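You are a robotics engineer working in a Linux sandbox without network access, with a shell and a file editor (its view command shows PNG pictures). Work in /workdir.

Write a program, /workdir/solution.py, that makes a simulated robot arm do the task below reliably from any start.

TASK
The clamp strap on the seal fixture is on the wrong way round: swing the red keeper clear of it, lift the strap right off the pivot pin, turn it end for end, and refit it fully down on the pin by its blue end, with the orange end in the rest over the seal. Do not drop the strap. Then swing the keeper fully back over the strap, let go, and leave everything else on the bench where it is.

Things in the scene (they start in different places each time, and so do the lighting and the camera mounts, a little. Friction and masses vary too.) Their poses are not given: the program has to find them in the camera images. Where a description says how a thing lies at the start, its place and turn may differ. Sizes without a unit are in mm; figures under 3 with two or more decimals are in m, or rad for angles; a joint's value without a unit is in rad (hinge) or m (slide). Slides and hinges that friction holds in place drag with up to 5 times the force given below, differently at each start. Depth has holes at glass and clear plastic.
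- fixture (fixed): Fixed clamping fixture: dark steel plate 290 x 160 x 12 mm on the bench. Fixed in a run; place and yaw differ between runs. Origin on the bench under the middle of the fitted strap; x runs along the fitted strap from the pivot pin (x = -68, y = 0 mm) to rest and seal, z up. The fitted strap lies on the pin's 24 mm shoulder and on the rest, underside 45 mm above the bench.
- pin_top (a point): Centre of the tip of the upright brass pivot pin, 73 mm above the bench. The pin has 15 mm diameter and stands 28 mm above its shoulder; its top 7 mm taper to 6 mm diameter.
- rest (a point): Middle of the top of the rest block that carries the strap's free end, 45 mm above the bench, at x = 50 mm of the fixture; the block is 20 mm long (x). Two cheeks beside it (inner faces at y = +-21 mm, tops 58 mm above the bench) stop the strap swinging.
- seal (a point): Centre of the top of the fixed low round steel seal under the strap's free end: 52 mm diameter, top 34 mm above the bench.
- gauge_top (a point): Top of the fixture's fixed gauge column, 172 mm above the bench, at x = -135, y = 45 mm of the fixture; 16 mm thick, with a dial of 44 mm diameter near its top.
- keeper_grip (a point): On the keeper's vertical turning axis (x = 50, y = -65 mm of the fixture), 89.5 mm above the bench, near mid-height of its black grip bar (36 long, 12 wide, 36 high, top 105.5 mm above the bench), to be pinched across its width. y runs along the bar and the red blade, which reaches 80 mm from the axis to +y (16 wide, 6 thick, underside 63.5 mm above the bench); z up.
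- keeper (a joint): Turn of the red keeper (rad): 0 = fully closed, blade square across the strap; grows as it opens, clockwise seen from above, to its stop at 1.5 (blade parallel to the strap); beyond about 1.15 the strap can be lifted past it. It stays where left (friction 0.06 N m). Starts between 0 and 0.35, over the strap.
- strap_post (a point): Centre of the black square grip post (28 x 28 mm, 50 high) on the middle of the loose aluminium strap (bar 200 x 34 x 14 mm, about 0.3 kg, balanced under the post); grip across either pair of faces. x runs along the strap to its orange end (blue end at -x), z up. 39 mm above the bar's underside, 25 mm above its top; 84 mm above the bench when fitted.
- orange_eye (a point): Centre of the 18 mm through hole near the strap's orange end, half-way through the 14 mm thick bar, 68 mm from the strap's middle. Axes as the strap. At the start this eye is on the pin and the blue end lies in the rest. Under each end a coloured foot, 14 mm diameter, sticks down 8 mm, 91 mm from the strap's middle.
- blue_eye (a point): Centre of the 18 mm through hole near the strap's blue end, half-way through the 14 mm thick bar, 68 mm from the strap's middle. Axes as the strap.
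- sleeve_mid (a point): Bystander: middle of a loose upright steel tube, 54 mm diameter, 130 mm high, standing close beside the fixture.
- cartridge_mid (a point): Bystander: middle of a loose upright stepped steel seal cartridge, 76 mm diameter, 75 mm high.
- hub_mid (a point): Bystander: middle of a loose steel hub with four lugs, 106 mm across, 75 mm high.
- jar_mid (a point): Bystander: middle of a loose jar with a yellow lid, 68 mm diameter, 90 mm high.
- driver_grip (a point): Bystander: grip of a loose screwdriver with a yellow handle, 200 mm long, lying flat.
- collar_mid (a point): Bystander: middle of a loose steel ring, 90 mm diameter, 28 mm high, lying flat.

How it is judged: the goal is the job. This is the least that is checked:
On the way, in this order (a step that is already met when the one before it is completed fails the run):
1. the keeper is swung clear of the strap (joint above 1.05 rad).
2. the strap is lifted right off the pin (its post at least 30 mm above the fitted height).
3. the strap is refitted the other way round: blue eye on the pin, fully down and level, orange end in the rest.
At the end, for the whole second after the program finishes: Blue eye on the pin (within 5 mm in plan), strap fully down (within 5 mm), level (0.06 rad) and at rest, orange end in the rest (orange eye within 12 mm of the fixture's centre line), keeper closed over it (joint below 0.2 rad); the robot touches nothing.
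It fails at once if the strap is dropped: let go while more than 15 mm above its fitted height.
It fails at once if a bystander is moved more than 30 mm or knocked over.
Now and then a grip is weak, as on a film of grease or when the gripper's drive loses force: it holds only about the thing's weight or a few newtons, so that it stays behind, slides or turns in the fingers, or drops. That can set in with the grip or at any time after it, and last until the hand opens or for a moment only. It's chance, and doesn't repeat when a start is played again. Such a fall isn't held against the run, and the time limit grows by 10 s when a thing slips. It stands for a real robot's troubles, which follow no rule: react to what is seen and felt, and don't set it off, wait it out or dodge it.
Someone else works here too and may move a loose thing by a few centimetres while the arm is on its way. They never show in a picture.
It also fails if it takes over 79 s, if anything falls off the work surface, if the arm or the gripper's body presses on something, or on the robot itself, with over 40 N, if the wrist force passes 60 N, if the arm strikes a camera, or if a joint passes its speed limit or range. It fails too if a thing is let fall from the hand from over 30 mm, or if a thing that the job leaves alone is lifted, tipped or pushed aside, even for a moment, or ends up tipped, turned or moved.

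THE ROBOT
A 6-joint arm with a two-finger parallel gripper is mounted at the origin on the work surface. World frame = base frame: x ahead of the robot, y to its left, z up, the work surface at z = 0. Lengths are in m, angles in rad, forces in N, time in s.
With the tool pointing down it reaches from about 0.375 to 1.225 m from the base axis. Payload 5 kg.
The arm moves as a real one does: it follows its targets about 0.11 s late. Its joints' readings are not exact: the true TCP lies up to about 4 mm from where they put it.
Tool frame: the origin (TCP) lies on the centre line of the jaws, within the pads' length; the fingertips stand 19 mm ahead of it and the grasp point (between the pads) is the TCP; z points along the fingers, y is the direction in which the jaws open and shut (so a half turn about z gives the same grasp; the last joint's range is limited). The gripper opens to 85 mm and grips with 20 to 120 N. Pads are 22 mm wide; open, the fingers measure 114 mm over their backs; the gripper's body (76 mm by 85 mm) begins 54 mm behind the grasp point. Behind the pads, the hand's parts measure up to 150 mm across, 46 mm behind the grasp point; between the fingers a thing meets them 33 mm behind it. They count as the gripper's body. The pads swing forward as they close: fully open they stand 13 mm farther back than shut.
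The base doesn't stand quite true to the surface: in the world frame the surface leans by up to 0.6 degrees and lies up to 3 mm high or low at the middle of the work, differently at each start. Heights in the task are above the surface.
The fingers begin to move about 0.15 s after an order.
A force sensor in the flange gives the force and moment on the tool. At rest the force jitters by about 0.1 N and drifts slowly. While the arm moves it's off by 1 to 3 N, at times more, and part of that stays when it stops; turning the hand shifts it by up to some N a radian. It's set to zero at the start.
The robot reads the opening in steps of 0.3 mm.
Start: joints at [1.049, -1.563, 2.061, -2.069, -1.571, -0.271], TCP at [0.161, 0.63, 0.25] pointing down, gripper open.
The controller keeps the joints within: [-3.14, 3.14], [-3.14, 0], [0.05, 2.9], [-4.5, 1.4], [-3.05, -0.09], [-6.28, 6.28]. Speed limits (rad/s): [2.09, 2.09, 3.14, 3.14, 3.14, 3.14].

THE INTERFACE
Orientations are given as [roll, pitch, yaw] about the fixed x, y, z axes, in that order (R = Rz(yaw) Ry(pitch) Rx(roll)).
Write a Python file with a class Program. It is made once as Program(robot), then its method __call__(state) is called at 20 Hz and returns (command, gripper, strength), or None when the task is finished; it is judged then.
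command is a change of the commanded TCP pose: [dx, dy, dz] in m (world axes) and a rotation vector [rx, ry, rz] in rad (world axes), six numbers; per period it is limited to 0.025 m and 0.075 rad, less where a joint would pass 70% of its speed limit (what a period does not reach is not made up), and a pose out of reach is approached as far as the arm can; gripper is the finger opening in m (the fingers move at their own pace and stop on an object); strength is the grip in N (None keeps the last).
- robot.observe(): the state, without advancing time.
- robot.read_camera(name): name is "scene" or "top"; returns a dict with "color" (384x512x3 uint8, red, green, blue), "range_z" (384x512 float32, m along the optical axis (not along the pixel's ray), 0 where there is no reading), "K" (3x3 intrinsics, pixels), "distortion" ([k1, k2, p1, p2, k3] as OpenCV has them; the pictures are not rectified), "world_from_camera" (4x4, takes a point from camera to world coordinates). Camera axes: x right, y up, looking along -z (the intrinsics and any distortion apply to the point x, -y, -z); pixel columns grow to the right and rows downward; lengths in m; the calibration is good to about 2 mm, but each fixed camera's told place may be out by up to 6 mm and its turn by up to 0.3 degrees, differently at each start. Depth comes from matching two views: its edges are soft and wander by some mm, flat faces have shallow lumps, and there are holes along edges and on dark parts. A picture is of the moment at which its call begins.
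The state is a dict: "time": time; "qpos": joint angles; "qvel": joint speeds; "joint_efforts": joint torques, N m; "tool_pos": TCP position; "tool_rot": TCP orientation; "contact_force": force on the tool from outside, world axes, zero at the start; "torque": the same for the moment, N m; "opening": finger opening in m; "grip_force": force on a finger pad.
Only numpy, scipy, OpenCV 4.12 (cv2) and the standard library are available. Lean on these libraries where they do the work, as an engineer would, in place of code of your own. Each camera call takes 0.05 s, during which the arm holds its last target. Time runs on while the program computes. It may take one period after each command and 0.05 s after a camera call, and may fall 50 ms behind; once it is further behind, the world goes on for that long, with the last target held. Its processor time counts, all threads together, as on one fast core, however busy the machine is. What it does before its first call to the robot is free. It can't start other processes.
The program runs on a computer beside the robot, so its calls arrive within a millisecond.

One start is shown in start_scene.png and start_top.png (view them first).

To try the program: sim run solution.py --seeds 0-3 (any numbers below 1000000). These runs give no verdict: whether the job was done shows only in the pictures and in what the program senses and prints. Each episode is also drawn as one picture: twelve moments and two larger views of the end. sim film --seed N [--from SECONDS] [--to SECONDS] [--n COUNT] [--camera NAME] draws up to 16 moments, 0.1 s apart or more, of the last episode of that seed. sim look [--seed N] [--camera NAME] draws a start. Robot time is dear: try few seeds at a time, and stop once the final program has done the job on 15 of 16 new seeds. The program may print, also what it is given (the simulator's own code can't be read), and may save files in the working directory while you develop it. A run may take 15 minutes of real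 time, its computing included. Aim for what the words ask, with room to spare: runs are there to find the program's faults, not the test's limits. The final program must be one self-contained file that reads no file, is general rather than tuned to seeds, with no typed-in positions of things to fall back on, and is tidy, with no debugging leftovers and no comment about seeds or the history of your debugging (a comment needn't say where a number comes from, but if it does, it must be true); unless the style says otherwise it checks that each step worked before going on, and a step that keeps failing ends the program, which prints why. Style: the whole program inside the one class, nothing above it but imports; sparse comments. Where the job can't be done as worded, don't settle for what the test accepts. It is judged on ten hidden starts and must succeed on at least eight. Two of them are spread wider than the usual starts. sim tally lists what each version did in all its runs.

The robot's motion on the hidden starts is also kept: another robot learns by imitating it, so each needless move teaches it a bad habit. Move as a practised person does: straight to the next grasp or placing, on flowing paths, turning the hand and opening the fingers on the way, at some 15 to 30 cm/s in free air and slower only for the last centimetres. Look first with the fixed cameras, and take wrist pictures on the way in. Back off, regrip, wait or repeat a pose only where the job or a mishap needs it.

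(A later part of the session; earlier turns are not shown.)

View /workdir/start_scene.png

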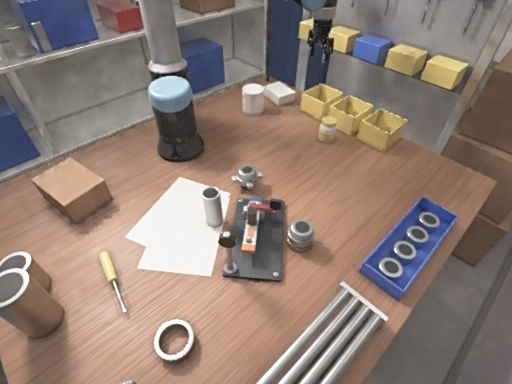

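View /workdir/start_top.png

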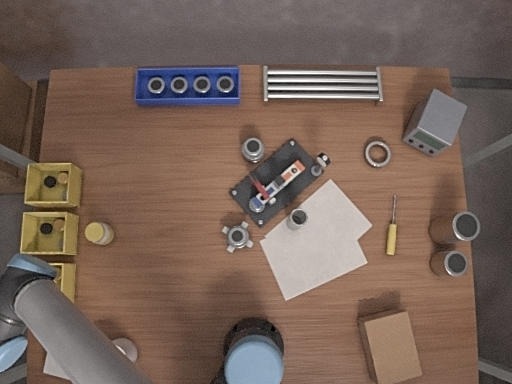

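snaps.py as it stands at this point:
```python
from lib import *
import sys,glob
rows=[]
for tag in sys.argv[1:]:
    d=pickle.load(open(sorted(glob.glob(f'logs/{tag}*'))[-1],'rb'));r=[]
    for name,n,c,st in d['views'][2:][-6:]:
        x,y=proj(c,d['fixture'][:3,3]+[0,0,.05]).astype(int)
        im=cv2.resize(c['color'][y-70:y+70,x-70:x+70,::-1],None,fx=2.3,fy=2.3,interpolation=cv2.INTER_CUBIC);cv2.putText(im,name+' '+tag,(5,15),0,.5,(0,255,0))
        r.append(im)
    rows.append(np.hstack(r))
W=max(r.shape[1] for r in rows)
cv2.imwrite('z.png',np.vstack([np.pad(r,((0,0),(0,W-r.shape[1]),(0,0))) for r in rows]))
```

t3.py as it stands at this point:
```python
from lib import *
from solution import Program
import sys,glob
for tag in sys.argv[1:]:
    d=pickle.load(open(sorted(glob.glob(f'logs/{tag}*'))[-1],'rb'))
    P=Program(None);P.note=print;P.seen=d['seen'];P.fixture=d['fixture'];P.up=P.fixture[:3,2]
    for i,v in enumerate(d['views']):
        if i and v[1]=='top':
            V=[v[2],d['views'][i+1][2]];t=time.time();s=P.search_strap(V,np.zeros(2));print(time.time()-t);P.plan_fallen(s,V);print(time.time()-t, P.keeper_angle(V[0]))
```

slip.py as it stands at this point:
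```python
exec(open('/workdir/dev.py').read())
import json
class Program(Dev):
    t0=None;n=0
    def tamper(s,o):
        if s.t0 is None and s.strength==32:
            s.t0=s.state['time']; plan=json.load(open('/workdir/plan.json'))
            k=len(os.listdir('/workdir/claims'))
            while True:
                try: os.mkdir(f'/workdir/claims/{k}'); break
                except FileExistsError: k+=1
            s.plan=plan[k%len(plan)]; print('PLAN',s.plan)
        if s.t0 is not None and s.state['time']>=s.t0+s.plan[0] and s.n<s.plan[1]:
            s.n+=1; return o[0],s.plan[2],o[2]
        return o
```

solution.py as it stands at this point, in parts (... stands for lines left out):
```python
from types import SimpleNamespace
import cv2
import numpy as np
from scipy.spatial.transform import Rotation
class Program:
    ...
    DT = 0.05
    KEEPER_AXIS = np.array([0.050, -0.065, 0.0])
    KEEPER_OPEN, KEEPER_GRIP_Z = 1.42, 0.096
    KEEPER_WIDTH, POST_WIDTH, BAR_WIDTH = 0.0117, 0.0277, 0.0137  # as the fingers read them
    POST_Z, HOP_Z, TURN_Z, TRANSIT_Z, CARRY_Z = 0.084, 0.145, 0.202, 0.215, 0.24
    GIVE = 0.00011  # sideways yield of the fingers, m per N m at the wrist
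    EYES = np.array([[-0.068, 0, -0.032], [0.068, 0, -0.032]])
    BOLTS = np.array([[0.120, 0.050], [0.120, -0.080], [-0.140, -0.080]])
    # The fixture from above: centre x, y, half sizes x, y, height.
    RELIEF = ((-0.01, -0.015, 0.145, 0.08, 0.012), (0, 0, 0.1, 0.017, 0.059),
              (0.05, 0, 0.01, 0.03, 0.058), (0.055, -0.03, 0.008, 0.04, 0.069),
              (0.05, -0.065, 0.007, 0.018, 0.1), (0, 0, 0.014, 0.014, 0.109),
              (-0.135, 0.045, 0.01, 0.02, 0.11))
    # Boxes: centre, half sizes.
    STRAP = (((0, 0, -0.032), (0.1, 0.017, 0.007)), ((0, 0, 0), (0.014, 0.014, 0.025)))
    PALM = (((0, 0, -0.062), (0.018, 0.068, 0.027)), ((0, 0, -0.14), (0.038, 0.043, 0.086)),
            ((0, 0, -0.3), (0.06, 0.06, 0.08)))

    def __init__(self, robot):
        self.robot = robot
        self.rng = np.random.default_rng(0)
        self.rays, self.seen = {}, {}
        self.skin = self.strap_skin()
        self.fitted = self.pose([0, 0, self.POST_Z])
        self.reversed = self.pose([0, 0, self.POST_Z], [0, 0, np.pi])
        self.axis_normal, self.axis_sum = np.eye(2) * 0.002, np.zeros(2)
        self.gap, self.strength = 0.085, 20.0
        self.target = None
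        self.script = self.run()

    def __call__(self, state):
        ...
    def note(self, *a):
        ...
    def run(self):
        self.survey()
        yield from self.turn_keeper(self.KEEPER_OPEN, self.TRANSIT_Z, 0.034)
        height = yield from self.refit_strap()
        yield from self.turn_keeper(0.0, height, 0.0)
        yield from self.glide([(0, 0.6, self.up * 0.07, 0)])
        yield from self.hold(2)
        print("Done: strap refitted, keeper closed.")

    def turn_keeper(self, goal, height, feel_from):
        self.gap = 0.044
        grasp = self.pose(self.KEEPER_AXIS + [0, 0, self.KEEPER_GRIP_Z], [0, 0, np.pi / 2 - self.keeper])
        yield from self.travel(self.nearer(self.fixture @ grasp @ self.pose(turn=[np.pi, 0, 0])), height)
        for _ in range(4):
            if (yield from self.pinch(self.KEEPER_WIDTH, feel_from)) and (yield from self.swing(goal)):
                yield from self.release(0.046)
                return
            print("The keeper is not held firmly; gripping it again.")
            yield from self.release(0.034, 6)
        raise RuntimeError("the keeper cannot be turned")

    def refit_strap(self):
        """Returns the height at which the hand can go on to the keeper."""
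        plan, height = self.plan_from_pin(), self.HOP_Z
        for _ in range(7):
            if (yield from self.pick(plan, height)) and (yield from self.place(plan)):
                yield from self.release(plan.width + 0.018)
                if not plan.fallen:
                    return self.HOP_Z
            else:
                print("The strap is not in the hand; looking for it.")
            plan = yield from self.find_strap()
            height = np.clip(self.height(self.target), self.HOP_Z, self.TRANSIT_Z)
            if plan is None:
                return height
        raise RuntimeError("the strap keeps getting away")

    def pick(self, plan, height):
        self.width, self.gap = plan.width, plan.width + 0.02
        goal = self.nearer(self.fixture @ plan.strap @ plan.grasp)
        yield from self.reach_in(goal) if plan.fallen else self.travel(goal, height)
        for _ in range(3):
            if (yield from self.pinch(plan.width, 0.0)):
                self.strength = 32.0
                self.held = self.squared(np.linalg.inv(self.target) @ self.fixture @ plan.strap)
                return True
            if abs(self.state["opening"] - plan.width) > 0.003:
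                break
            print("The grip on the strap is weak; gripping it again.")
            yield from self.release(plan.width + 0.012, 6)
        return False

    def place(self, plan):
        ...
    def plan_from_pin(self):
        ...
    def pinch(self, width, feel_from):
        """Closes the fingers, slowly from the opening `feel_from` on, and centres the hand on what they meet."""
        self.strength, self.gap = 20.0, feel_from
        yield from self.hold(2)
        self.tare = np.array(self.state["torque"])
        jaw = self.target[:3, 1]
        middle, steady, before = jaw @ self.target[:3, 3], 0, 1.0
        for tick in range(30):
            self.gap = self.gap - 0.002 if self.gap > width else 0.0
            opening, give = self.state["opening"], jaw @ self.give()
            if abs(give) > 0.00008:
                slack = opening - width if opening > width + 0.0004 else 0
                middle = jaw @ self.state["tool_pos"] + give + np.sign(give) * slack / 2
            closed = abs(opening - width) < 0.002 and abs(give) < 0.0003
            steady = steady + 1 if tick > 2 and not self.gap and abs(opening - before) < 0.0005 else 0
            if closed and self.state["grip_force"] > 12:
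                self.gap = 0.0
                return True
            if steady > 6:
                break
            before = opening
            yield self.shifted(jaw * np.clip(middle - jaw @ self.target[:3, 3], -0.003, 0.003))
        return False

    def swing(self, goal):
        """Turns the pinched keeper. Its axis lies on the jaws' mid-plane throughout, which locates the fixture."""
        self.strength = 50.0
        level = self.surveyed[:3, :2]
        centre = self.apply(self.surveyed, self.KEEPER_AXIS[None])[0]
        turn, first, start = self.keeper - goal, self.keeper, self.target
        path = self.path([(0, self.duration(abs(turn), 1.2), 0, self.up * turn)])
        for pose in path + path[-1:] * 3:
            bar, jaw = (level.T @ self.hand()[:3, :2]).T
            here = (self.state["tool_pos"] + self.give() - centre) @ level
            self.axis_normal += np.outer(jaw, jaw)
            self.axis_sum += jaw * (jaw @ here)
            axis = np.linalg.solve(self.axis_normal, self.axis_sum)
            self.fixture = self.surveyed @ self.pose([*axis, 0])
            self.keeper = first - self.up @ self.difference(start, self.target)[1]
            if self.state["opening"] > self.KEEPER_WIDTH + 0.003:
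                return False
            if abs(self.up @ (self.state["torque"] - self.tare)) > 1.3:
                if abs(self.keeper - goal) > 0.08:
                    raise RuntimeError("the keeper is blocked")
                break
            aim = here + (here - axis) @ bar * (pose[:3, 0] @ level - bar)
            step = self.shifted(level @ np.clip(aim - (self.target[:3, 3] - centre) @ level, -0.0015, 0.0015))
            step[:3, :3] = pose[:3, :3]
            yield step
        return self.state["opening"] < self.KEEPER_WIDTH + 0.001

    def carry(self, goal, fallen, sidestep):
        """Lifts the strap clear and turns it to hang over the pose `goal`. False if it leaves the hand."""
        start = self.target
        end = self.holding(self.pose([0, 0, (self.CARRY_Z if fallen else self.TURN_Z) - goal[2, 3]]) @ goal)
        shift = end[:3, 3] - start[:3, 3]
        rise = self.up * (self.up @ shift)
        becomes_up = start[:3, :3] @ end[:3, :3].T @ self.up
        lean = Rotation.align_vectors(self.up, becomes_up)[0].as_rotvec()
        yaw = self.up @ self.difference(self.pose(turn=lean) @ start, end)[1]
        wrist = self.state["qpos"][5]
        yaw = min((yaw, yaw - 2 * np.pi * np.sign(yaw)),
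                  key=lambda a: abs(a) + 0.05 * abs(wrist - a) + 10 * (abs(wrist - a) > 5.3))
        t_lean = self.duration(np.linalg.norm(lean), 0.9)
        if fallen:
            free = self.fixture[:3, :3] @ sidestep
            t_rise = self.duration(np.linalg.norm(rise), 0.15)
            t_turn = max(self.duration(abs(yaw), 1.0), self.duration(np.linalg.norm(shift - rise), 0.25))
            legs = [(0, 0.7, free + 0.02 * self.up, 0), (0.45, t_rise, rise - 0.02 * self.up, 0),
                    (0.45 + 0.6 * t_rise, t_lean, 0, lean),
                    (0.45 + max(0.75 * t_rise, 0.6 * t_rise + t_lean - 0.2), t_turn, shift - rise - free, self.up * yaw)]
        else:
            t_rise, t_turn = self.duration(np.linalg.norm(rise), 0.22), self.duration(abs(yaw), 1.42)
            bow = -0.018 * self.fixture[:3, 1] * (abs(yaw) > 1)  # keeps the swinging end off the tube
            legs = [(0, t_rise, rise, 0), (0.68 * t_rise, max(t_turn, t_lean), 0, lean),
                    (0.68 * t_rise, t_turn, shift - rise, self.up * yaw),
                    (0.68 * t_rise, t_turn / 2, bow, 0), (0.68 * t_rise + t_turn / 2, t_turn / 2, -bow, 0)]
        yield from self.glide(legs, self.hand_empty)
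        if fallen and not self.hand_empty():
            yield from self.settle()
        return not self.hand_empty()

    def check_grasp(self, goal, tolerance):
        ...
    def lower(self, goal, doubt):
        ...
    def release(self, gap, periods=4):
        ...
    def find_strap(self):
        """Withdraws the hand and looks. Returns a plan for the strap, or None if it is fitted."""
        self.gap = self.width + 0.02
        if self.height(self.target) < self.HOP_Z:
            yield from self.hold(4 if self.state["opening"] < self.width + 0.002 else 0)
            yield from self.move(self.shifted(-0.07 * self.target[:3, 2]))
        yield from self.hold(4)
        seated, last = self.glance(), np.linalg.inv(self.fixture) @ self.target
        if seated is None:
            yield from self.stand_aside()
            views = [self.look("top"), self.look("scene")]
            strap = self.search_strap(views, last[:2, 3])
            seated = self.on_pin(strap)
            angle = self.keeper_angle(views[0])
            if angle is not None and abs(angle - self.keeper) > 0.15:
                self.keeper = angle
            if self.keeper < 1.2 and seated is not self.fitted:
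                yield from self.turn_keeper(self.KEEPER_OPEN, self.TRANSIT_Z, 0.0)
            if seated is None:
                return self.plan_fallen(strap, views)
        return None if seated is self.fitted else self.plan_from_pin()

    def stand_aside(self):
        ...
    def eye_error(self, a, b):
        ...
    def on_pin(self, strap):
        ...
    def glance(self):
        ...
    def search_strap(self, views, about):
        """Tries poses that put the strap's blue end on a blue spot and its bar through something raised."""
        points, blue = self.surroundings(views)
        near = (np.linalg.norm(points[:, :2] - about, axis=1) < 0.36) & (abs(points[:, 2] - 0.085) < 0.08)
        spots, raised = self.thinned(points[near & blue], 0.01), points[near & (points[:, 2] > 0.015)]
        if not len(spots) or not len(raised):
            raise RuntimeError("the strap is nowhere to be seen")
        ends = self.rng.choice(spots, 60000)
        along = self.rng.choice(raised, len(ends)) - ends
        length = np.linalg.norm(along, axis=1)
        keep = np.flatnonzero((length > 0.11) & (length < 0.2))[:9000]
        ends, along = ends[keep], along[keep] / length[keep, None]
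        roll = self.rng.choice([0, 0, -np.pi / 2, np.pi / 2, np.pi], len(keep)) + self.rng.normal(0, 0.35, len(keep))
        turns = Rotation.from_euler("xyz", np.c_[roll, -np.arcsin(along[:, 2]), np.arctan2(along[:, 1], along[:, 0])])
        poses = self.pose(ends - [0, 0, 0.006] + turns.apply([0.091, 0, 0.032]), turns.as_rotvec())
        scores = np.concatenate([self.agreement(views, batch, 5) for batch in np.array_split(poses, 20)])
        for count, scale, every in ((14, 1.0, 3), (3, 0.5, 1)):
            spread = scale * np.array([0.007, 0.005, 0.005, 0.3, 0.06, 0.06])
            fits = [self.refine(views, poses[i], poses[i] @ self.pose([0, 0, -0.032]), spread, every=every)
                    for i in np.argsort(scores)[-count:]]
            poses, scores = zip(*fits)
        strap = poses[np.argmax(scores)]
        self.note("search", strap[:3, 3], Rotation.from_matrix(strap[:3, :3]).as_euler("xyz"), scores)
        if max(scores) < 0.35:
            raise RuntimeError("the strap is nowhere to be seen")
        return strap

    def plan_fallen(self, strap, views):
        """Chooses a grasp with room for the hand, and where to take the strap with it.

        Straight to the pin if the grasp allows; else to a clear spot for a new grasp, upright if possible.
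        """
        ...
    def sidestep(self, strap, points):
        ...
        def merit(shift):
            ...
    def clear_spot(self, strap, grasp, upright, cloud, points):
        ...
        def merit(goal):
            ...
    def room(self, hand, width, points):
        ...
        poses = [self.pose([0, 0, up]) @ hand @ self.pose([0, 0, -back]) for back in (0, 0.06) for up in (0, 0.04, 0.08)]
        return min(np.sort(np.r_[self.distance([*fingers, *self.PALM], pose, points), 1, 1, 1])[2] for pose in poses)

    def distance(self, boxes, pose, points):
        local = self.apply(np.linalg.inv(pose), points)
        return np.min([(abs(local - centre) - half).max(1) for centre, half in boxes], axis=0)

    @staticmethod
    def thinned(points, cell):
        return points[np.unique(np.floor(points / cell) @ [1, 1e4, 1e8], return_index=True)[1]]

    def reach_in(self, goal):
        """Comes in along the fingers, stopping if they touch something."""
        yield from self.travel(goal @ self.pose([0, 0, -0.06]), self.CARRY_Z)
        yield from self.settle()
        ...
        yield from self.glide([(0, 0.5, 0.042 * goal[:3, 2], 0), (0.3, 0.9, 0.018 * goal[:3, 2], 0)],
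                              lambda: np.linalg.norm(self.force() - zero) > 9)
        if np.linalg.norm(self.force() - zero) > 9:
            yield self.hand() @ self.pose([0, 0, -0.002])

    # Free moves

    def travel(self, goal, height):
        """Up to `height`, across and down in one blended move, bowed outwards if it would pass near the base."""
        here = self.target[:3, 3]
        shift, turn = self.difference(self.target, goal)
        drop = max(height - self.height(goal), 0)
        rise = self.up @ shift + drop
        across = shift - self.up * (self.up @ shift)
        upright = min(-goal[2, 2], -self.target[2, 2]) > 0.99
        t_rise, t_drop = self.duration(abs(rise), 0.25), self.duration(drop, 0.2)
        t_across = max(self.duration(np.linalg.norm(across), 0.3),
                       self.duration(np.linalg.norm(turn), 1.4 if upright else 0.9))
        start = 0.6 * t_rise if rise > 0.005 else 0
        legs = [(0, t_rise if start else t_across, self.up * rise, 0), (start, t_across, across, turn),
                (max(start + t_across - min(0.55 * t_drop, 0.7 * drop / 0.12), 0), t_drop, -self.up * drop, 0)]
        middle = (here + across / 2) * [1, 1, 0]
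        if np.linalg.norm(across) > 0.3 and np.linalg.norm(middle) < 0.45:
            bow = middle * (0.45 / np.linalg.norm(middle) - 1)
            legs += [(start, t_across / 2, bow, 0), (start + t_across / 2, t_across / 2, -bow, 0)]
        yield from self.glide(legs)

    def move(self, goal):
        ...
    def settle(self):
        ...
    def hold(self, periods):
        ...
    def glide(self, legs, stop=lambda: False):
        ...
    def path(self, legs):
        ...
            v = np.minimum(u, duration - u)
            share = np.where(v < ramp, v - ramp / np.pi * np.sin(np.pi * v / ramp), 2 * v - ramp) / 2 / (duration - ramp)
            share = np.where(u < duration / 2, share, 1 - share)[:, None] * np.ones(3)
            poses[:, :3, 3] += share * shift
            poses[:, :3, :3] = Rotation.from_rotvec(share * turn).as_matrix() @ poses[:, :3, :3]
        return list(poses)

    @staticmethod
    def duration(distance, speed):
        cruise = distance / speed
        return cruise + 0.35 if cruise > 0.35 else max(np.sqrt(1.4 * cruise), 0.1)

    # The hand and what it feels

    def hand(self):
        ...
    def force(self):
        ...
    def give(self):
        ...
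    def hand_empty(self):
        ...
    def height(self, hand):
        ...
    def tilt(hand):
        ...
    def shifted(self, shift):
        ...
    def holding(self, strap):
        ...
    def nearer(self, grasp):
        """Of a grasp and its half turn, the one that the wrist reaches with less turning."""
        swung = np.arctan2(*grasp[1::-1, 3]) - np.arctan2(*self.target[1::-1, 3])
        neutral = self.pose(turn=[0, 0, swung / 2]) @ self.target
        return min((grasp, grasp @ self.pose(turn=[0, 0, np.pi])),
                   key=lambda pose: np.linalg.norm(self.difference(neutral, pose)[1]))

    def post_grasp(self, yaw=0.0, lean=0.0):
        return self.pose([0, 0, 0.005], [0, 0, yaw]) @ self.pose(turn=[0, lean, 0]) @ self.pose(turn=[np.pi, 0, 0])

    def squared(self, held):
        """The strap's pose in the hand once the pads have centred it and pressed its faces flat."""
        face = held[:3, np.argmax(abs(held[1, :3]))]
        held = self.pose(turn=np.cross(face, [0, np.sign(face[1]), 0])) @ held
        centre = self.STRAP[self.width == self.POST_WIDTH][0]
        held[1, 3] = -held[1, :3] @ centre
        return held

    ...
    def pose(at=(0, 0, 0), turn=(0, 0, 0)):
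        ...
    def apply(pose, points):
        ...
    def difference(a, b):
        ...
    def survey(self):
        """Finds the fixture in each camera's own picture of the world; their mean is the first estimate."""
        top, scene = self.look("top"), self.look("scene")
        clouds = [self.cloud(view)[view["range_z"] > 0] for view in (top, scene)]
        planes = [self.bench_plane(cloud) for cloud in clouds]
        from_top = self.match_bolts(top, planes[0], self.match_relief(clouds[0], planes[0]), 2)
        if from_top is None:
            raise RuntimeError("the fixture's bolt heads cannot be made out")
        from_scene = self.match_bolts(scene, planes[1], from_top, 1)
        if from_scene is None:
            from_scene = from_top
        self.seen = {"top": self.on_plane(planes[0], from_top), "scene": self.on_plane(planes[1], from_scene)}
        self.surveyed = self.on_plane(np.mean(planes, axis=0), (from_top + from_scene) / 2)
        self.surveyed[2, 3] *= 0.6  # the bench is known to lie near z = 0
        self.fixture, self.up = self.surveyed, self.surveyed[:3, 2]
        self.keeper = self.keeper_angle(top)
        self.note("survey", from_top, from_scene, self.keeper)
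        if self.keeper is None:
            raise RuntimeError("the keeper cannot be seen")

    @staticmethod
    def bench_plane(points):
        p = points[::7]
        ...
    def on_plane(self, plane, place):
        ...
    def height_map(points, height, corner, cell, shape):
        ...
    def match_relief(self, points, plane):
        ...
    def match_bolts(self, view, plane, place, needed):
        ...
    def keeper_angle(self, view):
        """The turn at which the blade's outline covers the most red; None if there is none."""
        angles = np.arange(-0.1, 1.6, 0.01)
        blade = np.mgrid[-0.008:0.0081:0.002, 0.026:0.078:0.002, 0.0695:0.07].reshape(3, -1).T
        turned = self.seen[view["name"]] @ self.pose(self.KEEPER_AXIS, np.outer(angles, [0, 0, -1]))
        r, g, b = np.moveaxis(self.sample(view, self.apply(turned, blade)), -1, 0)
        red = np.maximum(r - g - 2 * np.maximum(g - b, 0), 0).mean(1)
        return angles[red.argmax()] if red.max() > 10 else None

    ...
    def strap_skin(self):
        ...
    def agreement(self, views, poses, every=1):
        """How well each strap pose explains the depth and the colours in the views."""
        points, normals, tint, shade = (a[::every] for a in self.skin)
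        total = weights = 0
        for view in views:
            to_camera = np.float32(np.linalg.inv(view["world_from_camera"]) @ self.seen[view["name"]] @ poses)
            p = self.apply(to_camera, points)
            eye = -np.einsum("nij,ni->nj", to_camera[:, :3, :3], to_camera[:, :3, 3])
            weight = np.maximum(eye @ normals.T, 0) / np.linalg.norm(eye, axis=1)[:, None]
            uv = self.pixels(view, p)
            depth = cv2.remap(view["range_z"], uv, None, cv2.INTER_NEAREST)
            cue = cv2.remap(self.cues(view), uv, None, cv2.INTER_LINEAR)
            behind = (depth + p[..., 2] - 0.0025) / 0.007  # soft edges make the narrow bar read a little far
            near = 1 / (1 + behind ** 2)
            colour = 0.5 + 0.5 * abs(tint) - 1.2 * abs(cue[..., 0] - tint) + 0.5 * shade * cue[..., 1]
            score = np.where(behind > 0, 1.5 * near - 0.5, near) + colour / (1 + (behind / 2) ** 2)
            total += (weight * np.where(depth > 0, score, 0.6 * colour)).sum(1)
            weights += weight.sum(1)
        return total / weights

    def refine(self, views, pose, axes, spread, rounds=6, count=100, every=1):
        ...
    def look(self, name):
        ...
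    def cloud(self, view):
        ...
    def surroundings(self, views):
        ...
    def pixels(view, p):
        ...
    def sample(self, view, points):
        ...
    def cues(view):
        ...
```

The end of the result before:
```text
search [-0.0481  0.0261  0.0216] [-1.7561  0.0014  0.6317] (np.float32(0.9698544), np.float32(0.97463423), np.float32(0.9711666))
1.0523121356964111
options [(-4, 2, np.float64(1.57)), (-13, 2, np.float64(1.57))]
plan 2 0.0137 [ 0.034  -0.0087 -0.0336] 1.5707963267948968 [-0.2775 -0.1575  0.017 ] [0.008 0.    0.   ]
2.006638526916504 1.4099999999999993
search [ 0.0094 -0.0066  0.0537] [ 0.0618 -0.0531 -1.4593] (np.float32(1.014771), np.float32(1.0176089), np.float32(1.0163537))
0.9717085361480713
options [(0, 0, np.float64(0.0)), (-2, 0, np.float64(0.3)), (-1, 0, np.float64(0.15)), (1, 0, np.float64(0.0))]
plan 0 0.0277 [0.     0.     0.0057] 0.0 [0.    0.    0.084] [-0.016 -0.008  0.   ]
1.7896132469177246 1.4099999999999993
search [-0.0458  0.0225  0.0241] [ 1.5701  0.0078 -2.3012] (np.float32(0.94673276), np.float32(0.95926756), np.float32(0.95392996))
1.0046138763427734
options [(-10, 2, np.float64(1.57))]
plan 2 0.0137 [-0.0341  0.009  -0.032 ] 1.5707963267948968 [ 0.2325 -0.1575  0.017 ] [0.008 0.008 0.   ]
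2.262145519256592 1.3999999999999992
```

```bash
cd /workdir; rm -rf claims/*; echo '[[0.9,6,0.031],[1.3,6,0.031],[2.3,6,0.031],[2.8,6,0.031]]' > plan.json
sim run slip.py --seeds 10-13 | grep -v -e bolts -e survey
```

```text
seed 10: ran (54.82 s, 1.57 s of it while the program computed)
  peaks (forces smoothed over 0.04 s; joint_speed as a share of its limit): {'wrist_N': 20.63, 'joint_speed': 0.46}
  printed:
    tag 94675_8274
    PLAN [2.3, 6, 0.031]
    The strap is not in the hand; looking for it.
    11.40 glance [0.098951004, 0.041569665] (array([ 0.0044, -0.0007, -0.0239]), array([-0.    , -0.015 , -0.0103]))
    14.00 search [0.017  0.0562 0.0238] [-1.6363  0.0144 -1.1499] (0.94261944, 0.9370085, 0.92951363)
    14.00 options [(-13, 2, 1.57)]
    14.00 plan 2 0.0137 [ 0.0339 -0.009  -0.0326] 1.5707963267948968 [0.3525 0.0975 0.017 ] [-0.016 -0.008  0.   ]
    22.85 grasp (array([ 0.    , -0.0024,  0.0069]), array([-0.029, -0.   ,  0.   ])) 0.009132926168766653 0.24607678 [0.2226]
    26.25 seated -0.004589247415931919 17.75272174259762
    27.50 glance [-0.11491645, 0.00028252977] (array([-0.0044,  0.0017, -0.0273]), array([-0.3934,  0.    ,  3.072 ]))
    30.60 search [0.3571 0.0947 0.0222] [-1.2814  0.0106 -1.5711] (0.84536177, 0.87017524, 0.87705106)
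    30.60 options [(-3, 2, 1.65), (-3, 2, 1.5), (-2, 2, 1.35), (-2, 2, 1.2), (-3, 2, 1.05), (-1, 1, 0.9), (-1, 1, 0.75), (5, 0, 0.6), (5, 0, 0.45), (5, 0, 0.3), (-5, 2, 1.57), (-4, 2, 1.57), (-4, 2, 1.57), (-5, 2, 1.57)]
    30.60 plan 0 0.0277 [-0.0001 -0.0083  0.0075] 0.30000000000000016 [0.    0.    0.084] [0. 0. 0.]
    40.86 grasp (array([ 0.    ,  0.0036, -0.0059]), array([-0.2694,  0.    , -0.    ])) 0.006787856044264255 0.7273895 [0.4488]
    The strap sits 7 mm off in the hand; correcting.
    43.61 seated 0.0023896992368093303 8.53294189894381
    44.86 glance [0.16363885, 0.05345858] (array([ 0.0002, -0.0013,  0.0013]), array([-0.    , -0.0174, -0.0092]))
    47.76 search [0.0008 0.0012 0.083 ] [-0.0844  0.0112  0.0045] (0.9485154, 0.9581654, 0.9548148)
    Done: strap refitted, keeper closed.
seed 11: ran (14.51 s, 0.51 s of it while the program computed)
  peaks (forces smoothed over 0.04 s; joint_speed as a share of its limit): {'wrist_N': 18.69, 'joint_speed': 0.45}
  printed:
    tag 60284_8273
    PLAN [1.3, 6, 0.031]
    The strap is not in the hand; looking for it.
    10.00 glance [0.2327501, 0.20520458] (array([ 0.0058, -0.0022, -0.0183]), array([-0.    ,  0.0428, -0.0189]))
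    12.70 search [-0.0653 -0.06   -0.0254] [3.0736 0.0128 2.9642] (0.9072318, 0.9091432, 0.88750654)
    12.70 options []
    Stopped: the strap lies where the hand cannot get at it
seed 12: ran (13.41 s, 0.51 s of it while the program computed)
  peaks (forces smoothed over 0.04 s; joint_speed as a share of its limit): {'wrist_N': 9.89, 'joint_speed': 0.44}
  printed:
    tag 53449_8276
    PLAN [0.9, 6, 0.031]
    The strap is not in the hand; looking for it.
    9.03 glance [0.04168404, -0.11287892] (array([ 0.004 , -0.0102, -0.0234]), array([ 0.    , -0.1576, -0.0454]))
    11.68 search [0.0551 0.0751 0.0344] [-2.914  -0.6455 -2.4842] (0.39482385, 0.48915502, 0.49750444)
    11.68 options []
    Stopped: the strap lies where the hand cannot get at it
seed 13: ran (16.21 s, 0.11 s of it while the program computed)
  peaks (forces smoothed over 0.04 s; joint_speed as a share of its limit): {'wrist_N': 26.78, 'joint_speed': 0.45}
  printed:
    tag 56658_8277
    PLAN [2.8, 6, 0.031]
    10.51 grasp (array([ 0.0082, -0.    ,  0.0423]), array([-0.0009, -0.1518,  0.    ])) 0.054330781986001685 -0.22340791 [-0.3659]
    10.61 unseated 0.11800677874652675 0
    The strap is not in the hand; looking for it.
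    10.81 glance [0.8961611, 0.6005259] (array([ 0.0012, -0.0018,  0.0002]), array([-0.    ,  0.0039, -0.0183]))
    Done: strap refitted, keeper closed.
seed 10 drawn, picture: /workdir/pics/film_31_10.png
seed 11 drawn, picture: /workdir/pics/film_31_11.png
seed 12 drawn, picture: /workdir/pics/film_31_12.png
seed 13 drawn, picture: /workdir/pics/film_31_13.png
4 run
```

```bash
cd /workdir; python3 snaps.py 94675_ 60284_ 53449_ 56658_
```

View /workdir/z.png

View /workdir/pics/film_31_10.png

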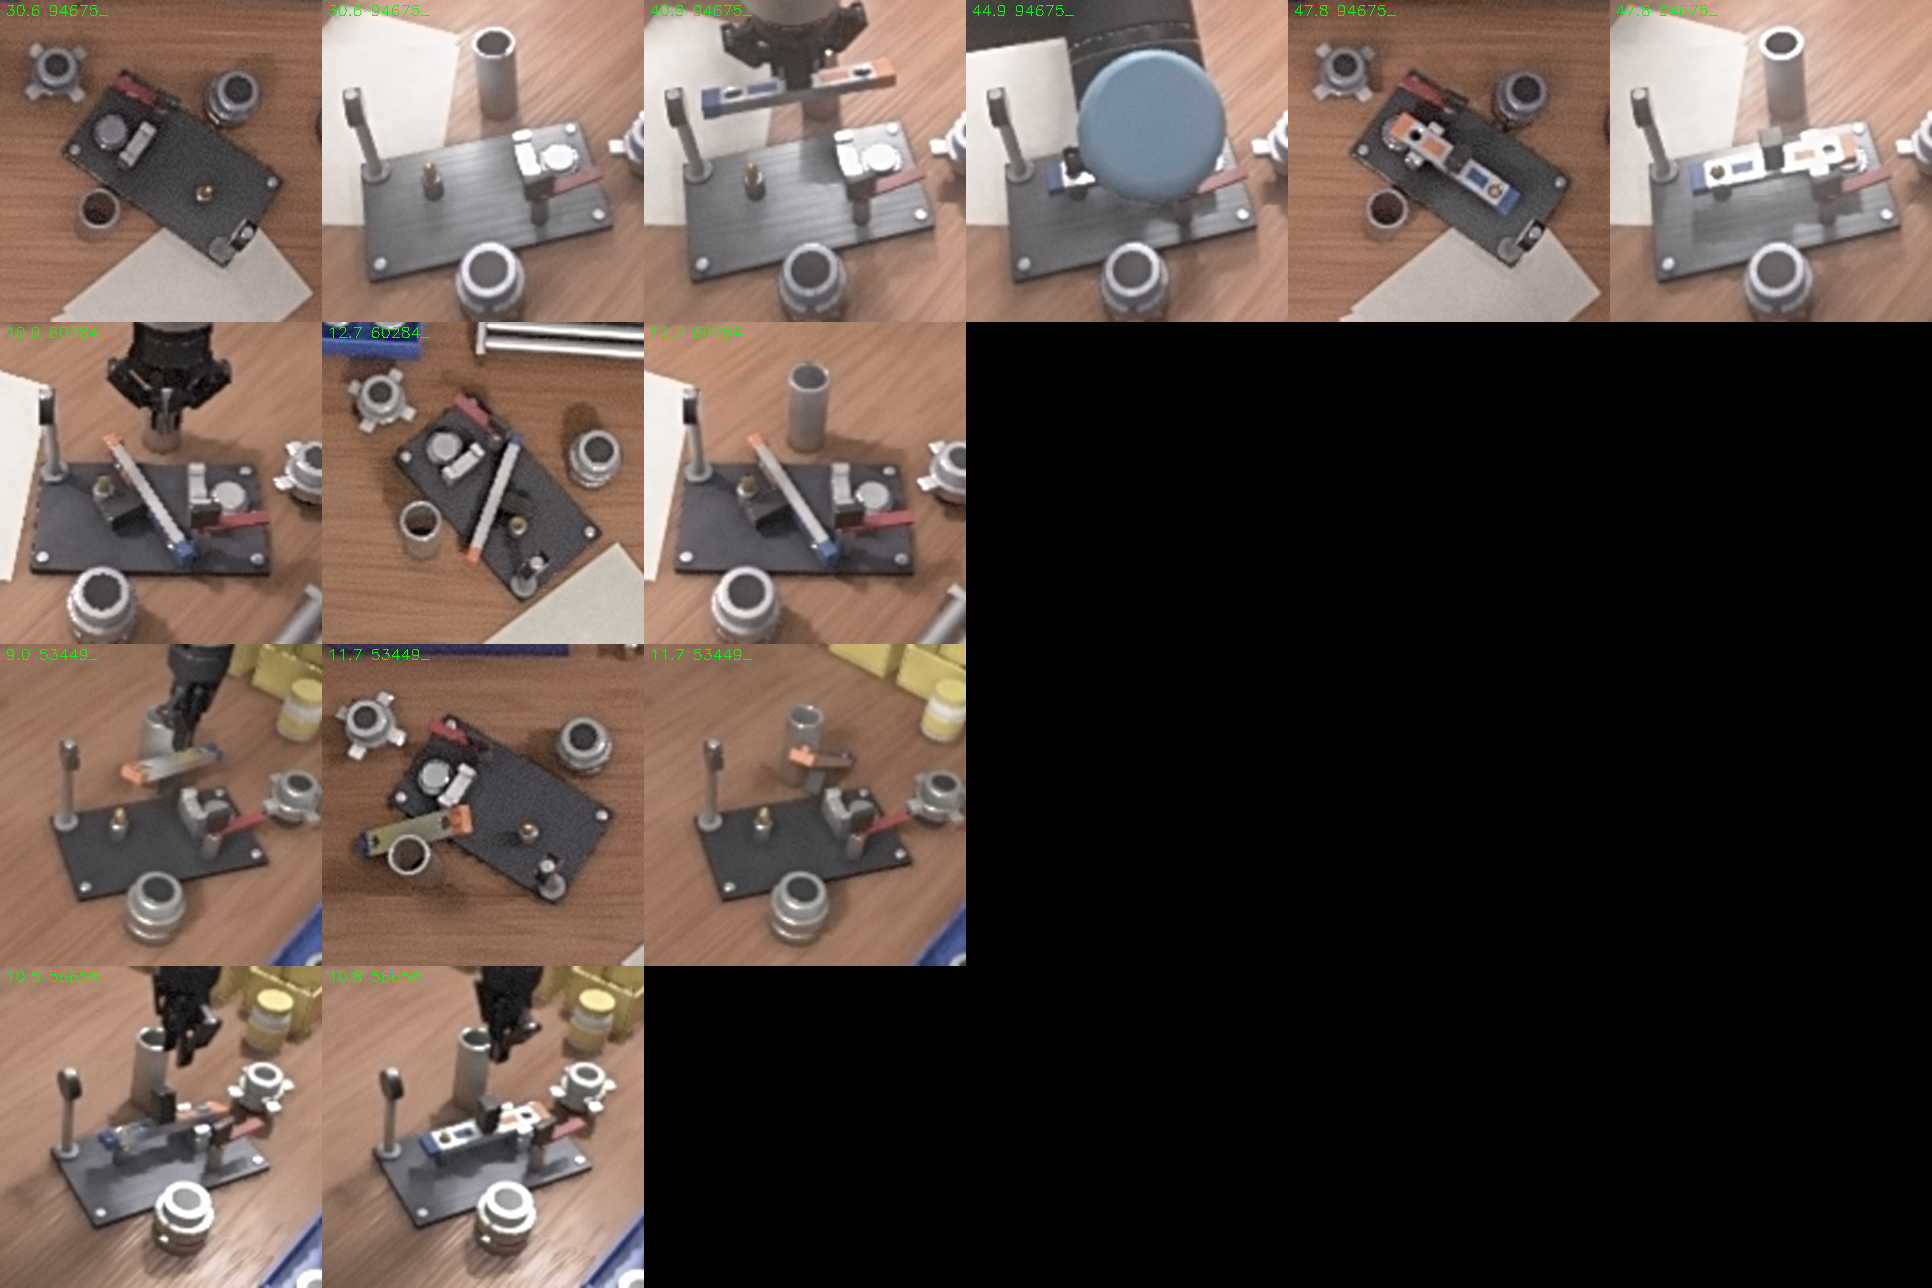

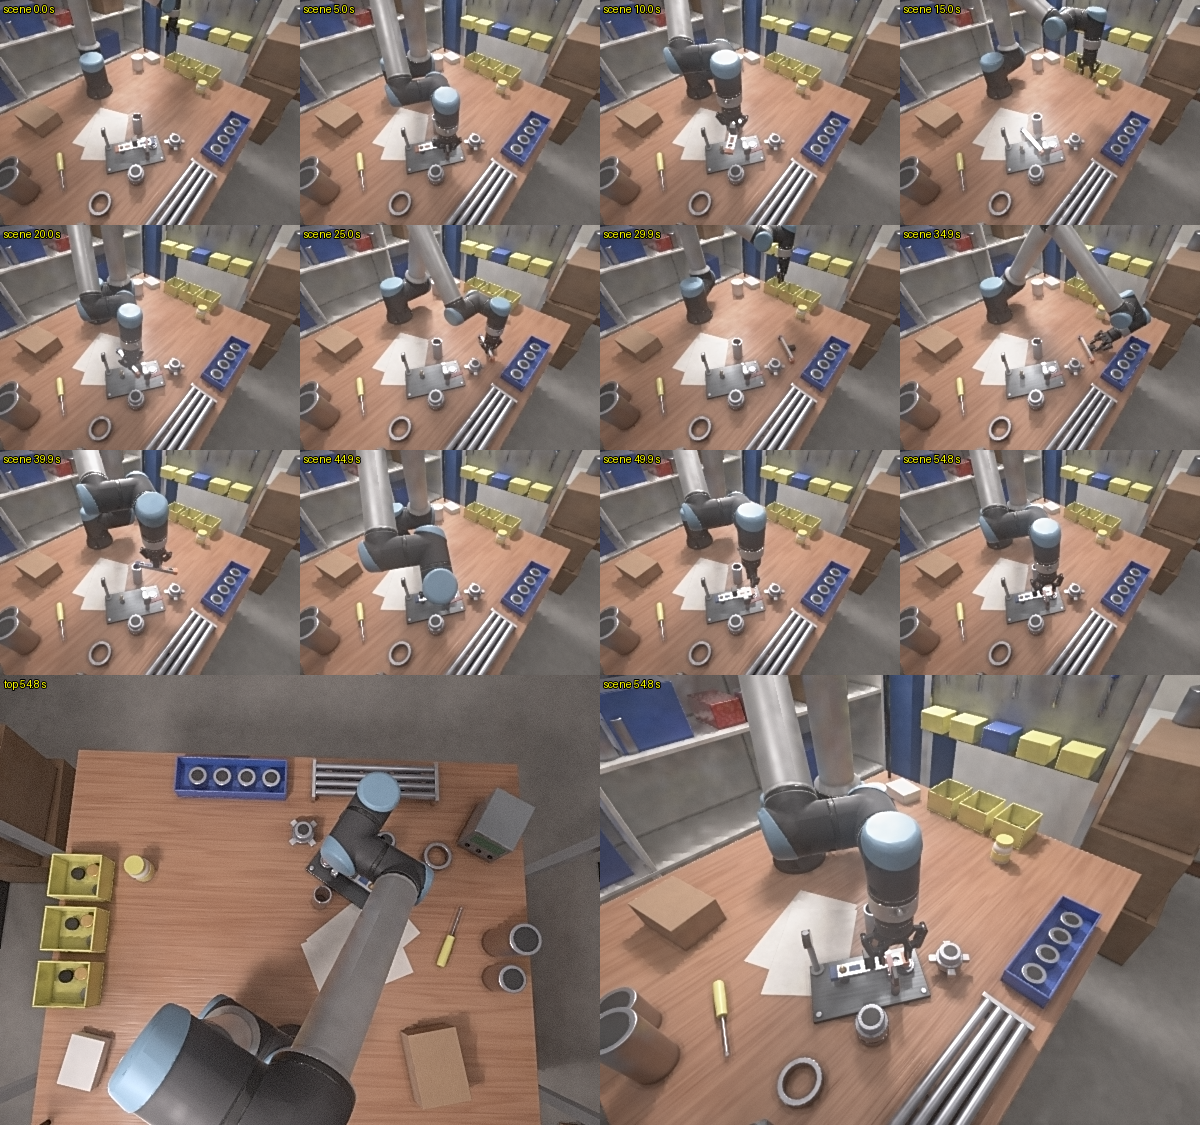

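```bash
cd /workdir; python3 - <<'E'
s=open('solution.py').read()
def rep(a,b,new):
    global s
    i=s.index(a);j=s.index(b,i);s=s[:i]+new+s[j:]
def sub(a,b):
    global s
    assert s.count(a)==1,(a,s.count(a));s=s.replace(a,b)
rep("    def turn_keeper","    def refit_strap",'''    def turn_keeper(self, goal, height, feel_from=0.0):
        self.gap = 0.044
        yield from self.travel(self.keeper_grasp(), height, feel_from)
        for _ in range(4):
            if (yield from self.pinch(self.KEEPER_WIDTH, feel_from)) and (yield from self.swing(goal)):
                return
            print("The keeper is not held firmly; gripping it again.")
            yield from self.release(0.04, 6)
            yield from self.move(self.keeper_grasp())
            feel_from = 0.024
        raise RuntimeError("the keeper cannot be turned")

''')
sub("self.turn_keeper(0.0, height, 0.0)","self.turn_keeper(0.0, height)")
sub("self.turn_keeper(self.KEEPER_OPEN, self.TRANSIT_Z, 0.0)","self.turn_keeper(self.KEEPER_OPEN, self.TRANSIT_Z)")
sub("yield from self.reach_in(goal) if plan.fallen else self.travel(goal, height)","yield from self.reach_in(goal) if plan.fallen else self.travel(goal, height, 0.0)")
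sub('''        self.strength, self.gap = 20.0, feel_from
        yield from self.hold(2)
''','''        self.strength, self.gap = 20.0, feel_from
''')
sub("tick > 2 and not self.gap","tick > 4 and not self.gap")
sub("for tick in range(30)","for tick in range(35)")
rep('''        """Turns the pinched keeper.''',"    def carry(",'''        """Turns the pinched keeper and lets go. Its axis stays on the jaws' mid-plane, which locates the fixture."""
        self.strength = 50.0
        level = self.surveyed[:3, :2]
        centre = self.apply(self.surveyed, self.KEEPER_AXIS[None])[0]
        turn, first, start = self.keeper - goal, self.keeper, self.target
        path = self.path([(0, self.duration(abs(turn), 1.2), 0, self.up * turn)])
        for tick, pose in enumerate(path + path[-1:] * 4):
            hand = self.hand()
            bar, jaw = (level.T @ hand[:3, :2]).T
            here = (hand[:3, 3] + self.give() - centre) @ level
            self.axis_normal += np.outer(jaw, jaw)
            self.axis_sum += jaw * (jaw @ here)
            axis = np.linalg.solve(self.axis_normal, self.axis_sum)
            self.fixture = self.surveyed @ self.pose([*axis, 0])
            # A bar that lags behind the hand prises the fingers apart.
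            lag = np.arctan(max(self.state["opening"] - self.KEEPER_WIDTH, 0) / 0.024)
            self.keeper = first - self.up @ self.difference(start, hand)[1] + lag * np.sign(turn)
            if lag > 0.15:
                return False
            if abs(self.up @ (self.state["torque"] - self.tare)) > 1.3:
                if abs(self.keeper - goal) > 0.06:
                    raise RuntimeError("the keeper is blocked")
                yield from self.release(0.046)
                break
            if tick == len(path):
                self.gap = 0.046
            aim = here + (here - axis) @ bar * (pose[:3, 0] @ level - bar)
            step = self.shifted(level @ np.clip(aim - (self.target[:3, 3] - centre) @ level, -0.0015, 0.0015))
            step[:3, :3] = pose[:3, :3]
            yield step
        self.note("swung", self.keeper, axis)
        return abs(self.keeper - goal) < 0.06

''')
sub('''    def travel(self, goal, height):
        """Up to `height`, across and down in one blended move, bowed outwards if it would pass near the base."""''','''    def travel(self, goal, height, close_to=None):
        """Up to `height`, across and down in one blended move, bowed outwards if it would pass near the base.

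        The fingers get the order `close_to` early enough to move as the hand arrives.
        """''')
sub('''-bow, 0)]
        yield from self.glide(legs)
''','''-bow, 0)]
        path = self.path(legs)
        yield from path[:-2]
        if close_to is not None:
            self.gap, self.strength = close_to, 20.0
        yield from path[-2:]
''')
sub('''    def post_grasp(''','''    def keeper_grasp(self):
        grip = self.pose(self.KEEPER_AXIS + [0, 0, self.KEEPER_GRIP_Z], [0, 0, np.pi / 2 - self.keeper])
        return self.nearer(self.fixture @ grip @ self.pose(turn=[np.pi, 0, 0]))

    def post_grasp(''')
sub('''        centre = self.STRAP[self.width == self.POST_WIDTH][0]
        held[1, 3] = -held[1, :3] @ centre
''','''        held[1, 3] = 0 if self.width == self.POST_WIDTH else -held[1, :3] @ self.BAR_CENTRE
''')
sub("    STRAP = (((0, 0, -0.032), (0.1","    BAR_CENTRE = (0, 0, -0.032)\n    STRAP = ((BAR_CENTRE, (0.1")
sub("poses[i] @ self.pose([0, 0, -0.032])","poses[i] @ self.pose(self.BAR_CENTRE)")
sub('''        return total / weights
''','''        lowest = np.min([poses[:, 2] @ [*centre, 1] - abs(poses[:, 2, :3]) @ half for centre, half in self.STRAP], axis=0)
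        return total / weights + 30 * np.minimum(lowest + 0.003, 0)
''')
sub('"""How well each strap pose explains the depth and the colours in the views."""','"""How well each strap pose explains the depth and the colours in the views, without entering the bench."""')
sub('''            raise RuntimeError("the strap is nowhere to be seen")
        return strap
''','''            raise RuntimeError("the strap is nowhere to be seen")
        roll, pitch, yaw = Rotation.from_matrix(strap[:3, :3]).as_euler("xyz")
        bar = strap[:3] @ [*self.BAR_CENTRE, 1]
        if abs(abs(roll) - 1.6) < 0.4 and abs(pitch) < 0.1 and bar[2] < 0.034:
            # Flat on its side: the roll is hard to see, but the post can only rest on the same surface.
            turn = Rotation.from_euler("xyz", [1.62 * np.sign(roll), pitch, yaw])
            strap = self.pose(bar - turn.apply(self.BAR_CENTRE), turn.as_rotvec())
        return strap
''')
rep("        from_top = self.match_bolts(top","        self.seen = {",'''        rough = self.match_relief(clouds[0], planes[0])
        place = self.match_bolts(top, planes[0], rough, 2)
        if place is None:
            place = self.match_bolts(scene, planes[1], rough, 2)
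        if place is None:
            raise RuntimeError("the fixture's bolt heads cannot be made out")
        found = [self.match_bolts(view, plane, place, 1) for view, plane in zip((top, scene), planes)]
        from_top, from_scene = (place if own is None else own for own in found)
''')
rep("        self.keeper = self.keeper_angle(top)","    @staticmethod\n    def bench_plane",'''        self.keeper = self.keeper_angle(top)
        if self.keeper is None:
            self.keeper = self.keeper_angle(scene)
        self.note("survey", from_top, from_scene, self.keeper)
        if self.keeper is None:
            raise RuntimeError("the keeper cannot be seen")

''')
sub("angles = np.arange(-0.1, 1.6, 0.01)","angles = np.arange(0, 1.51, 0.01)")
open('solution.py','w').write(s)
E
OMP_NUM_THREADS=1 python3 t3.py 17228_ 32034_ 59000_ 60284_ 94675_ 53449_ 2>&1 | grep -v options
cat > slip.py <<'E'
exec(open('/workdir/dev.py').read())
import json
class Program(Dev):
    plan=None;t0=None;n=0
    def tamper(s,o):
        if s.plan is None:
            plan=json.load(open('/workdir/plan.json'));k=0
            while True:
                try: os.mkdir(f'/workdir/claims/{k}'); break
                except FileExistsError: k+=1
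            s.plan=[dict(zip('sdng',p),t=None) for p in plan[k%len(plan)]]; print('PLAN',plan[k%len(plan)])
        for p in s.plan:
            if p['t'] is None and s.strength==p['s']: p['t']=s.state['time']
            if p['t'] is not None and s.state['time']>=p['t']+p['d'] and p['n']>0:
                p['n']-=1; return o[0],p['g'],o[2]
        return o
E
rm -rf claims/*; echo '[[[50,0.4,8,0.022],[32,1.5,1,0.0285]],[[32,1.0,2,0.0285]],[[32,3.6,1,0.0285]],[[32,1.3,6,0.031]]]' > plan.json
sim run slip.py --seeds 14-17 | grep -v -e bolts -e survey
```

```text
search [-0.048   0.0264  0.0219] [-1.7434 -0.      0.6341] (np.float64(0.9654310941696167), np.float64(0.9715210199356079), np.float64(0.9701718688011169))
1.7651784420013428
plan 2 0.0137 [ 0.034  -0.009  -0.0324] 1.5707963267948968 [-0.2775 -0.1575  0.017 ] [0.008 0.    0.   ]
3.152984619140625 1.41
search [ 0.0094 -0.0067  0.0538] [ 0.0578 -0.0545 -1.4614] (np.float64(1.0199800729751587), np.float64(1.0126733779907227), np.float64(1.021977424621582))
1.6704742908477783
plan 0 0.0277 [0.     0.     0.0057] 1.4901161193847656e-08 [0.    0.    0.084] [-0.016 -0.008  0.   ]
2.8291738033294678 1.41
search [-0.0456  0.0224  0.0243] [ 1.5735  0.0008 -2.2989] (np.float64(0.9655046463012695), np.float64(0.9558277726173401), np.float64(0.9716306924819946))
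1.464080810546875
plan 2 0.0137 [-0.034   0.009  -0.0324] 1.5707963267948968 [ 0.2325 -0.1575  0.017 ] [0.016 0.016 0.   ]
3.080186367034912 1.4000000000000001
search [-0.0423 -0.0179  0.0266] [-1.58    0.0013  2.0619] (np.float64(0.9433823227882385), np.float64(0.9552072286605835), np.float64(0.9377951622009277))
1.3959779739379883
Traceback (most recent call last):
  File "/workdir/t3.py", line 9, in <module>
    V=[v[2],d['views'][i+1][2]];t=time.time();s=P.search_strap(V,np.zeros(2));print(time.time()-t);P.plan_fallen(s,V);print(time.time()-t, P.keeper_angle(V[0]))
                                                                                                   ~~~~~~~~~~~~~^^^^^
  File "/workdir/solution.py", line 380, in plan_fallen
    raise RuntimeError("the strap lies where the hand cannot get at it")
RuntimeError: the strap lies where the hand cannot get at it
seed 14: ran (13.34 s, 0.59 s of it while the program computed)
  peaks (forces smoothed over 0.04 s; joint_speed as a share of its limit): {'wrist_N': 8.76, 'joint_speed': 0.44}
  printed:
    tag 93483_8568
    PLAN [[32, 1.0, 2, 0.0285]]
    5.92 swung 1.4185628259287653 [-0.0004  0.0006]
    The strap is not in the hand; looking for it.
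    8.92 glance [0.2514861226081848, 0.1599668711423874] (array([ 0.0054, -0.    , -0.0275]), array([ 0.    , -0.1714, -0.0151]))
    11.47 search [-0.0378  0.0295  0.0273] [ 1.495  -0.0057 -2.5058] (0.8550273180007935, 0.8507162928581238, 0.8580219149589539)
    11.47 options [(-9, 2, 1.57)]
    Stopped: there is no clear spot to regrip the strap
seed 15: ran (13.51 s, 0.51 s of it while the program computed)
  peaks (forces smoothed over 0.04 s; joint_speed as a share of its limit): {'wrist_N': 25.62, 'joint_speed': 0.45}
  printed:
    tag 91570_8569
    PLAN [[32, 1.3, 6, 0.031]]
    5.52 swung 1.4180479017692187 [-0.0004  0.0043]
    The strap is not in the hand; looking for it.
    9.02 glance [0.14467735588550568, 0.09549086540937424] (array([ 0.0023, -0.008 , -0.017 ]), array([ 0.    , -0.098 , -0.0335]))
    11.72 search [-0.0295 -0.0218  0.0228] [-1.6963  0.0161  1.9335] (0.8209913372993469, 0.809930682182312, 0.8213650584220886)
    11.72 options []
    Stopped: the strap lies where the hand cannot get at it
seed 16: ran (24.12 s, 0.17 s of it while the program computed)
  peaks (forces smoothed over 0.04 s; joint_speed as a share of its limit): {'wrist_N': 21.49, 'joint_speed': 0.45}
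  printed:
    tag 68486_8568
    PLAN [[50, 0.4, 8, 0.022], [32, 1.5, 1, 0.0285]]
    The keeper is not held firmly; gripping it again.
    The keeper is not held firmly; gripping it again.
    The keeper is not held firmly; gripping it again.
    11.02 swung 1.4185737600637789 [0.0057 0.0026]
    15.72 grasp (array([ 0.003 , -0.    , -0.0112]), array([0.   , 0.006, 0.   ])) 0.011974719784388356 0.715041995048523 [0.1974]
    The strap sits 12 mm off in the hand; correcting.
    18.62 seated -0.0009660248247497699 8.325986517110504
    22.12 swung 0.001462921361669478 [0.0057 0.0026]
    Done: strap refitted, keeper closed.
seed 17: ran (19.75 s, 0.2 s of it while the program computed)
  peaks (forces smoothed over 0.04 s; joint_speed as a share of its limit): {'wrist_N': 46.21, 'joint_speed': 0.45}
  printed:
    tag 92417_8568
    PLAN [[32, 3.6, 1, 0.0285]]
    6.55 swung 1.4187068207813789 [-0.0003 -0.0034]
    11.25 grasp (array([ 0.0022, -0.    , -0.0006]), array([0.0001, 0.0202, 0.    ])) 0.0024612021005596826 0.6417449116706848 [0.6448]
    14.20 unseated 0.014061393798329325 20
    14.20 glance [0.8862085938453674, 0.5662532448768616] (array([ 0.0021, -0.001 ,  0.0006]), array([0.    , 0.0119, 0.0075]))
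    17.75 swung 0.001428652458840718 [-0.0003 -0.0035]
    Done: strap refitted, keeper closed.
seed 14 drawn, picture: /workdir/pics/film_35_14.png
seed 15 drawn, picture: /workdir/pics/film_35_15.png
seed 16 drawn, picture: /workdir/pics/film_35_16.png
seed 17 drawn, picture: /workdir/pics/film_35_17.png
4 run
```

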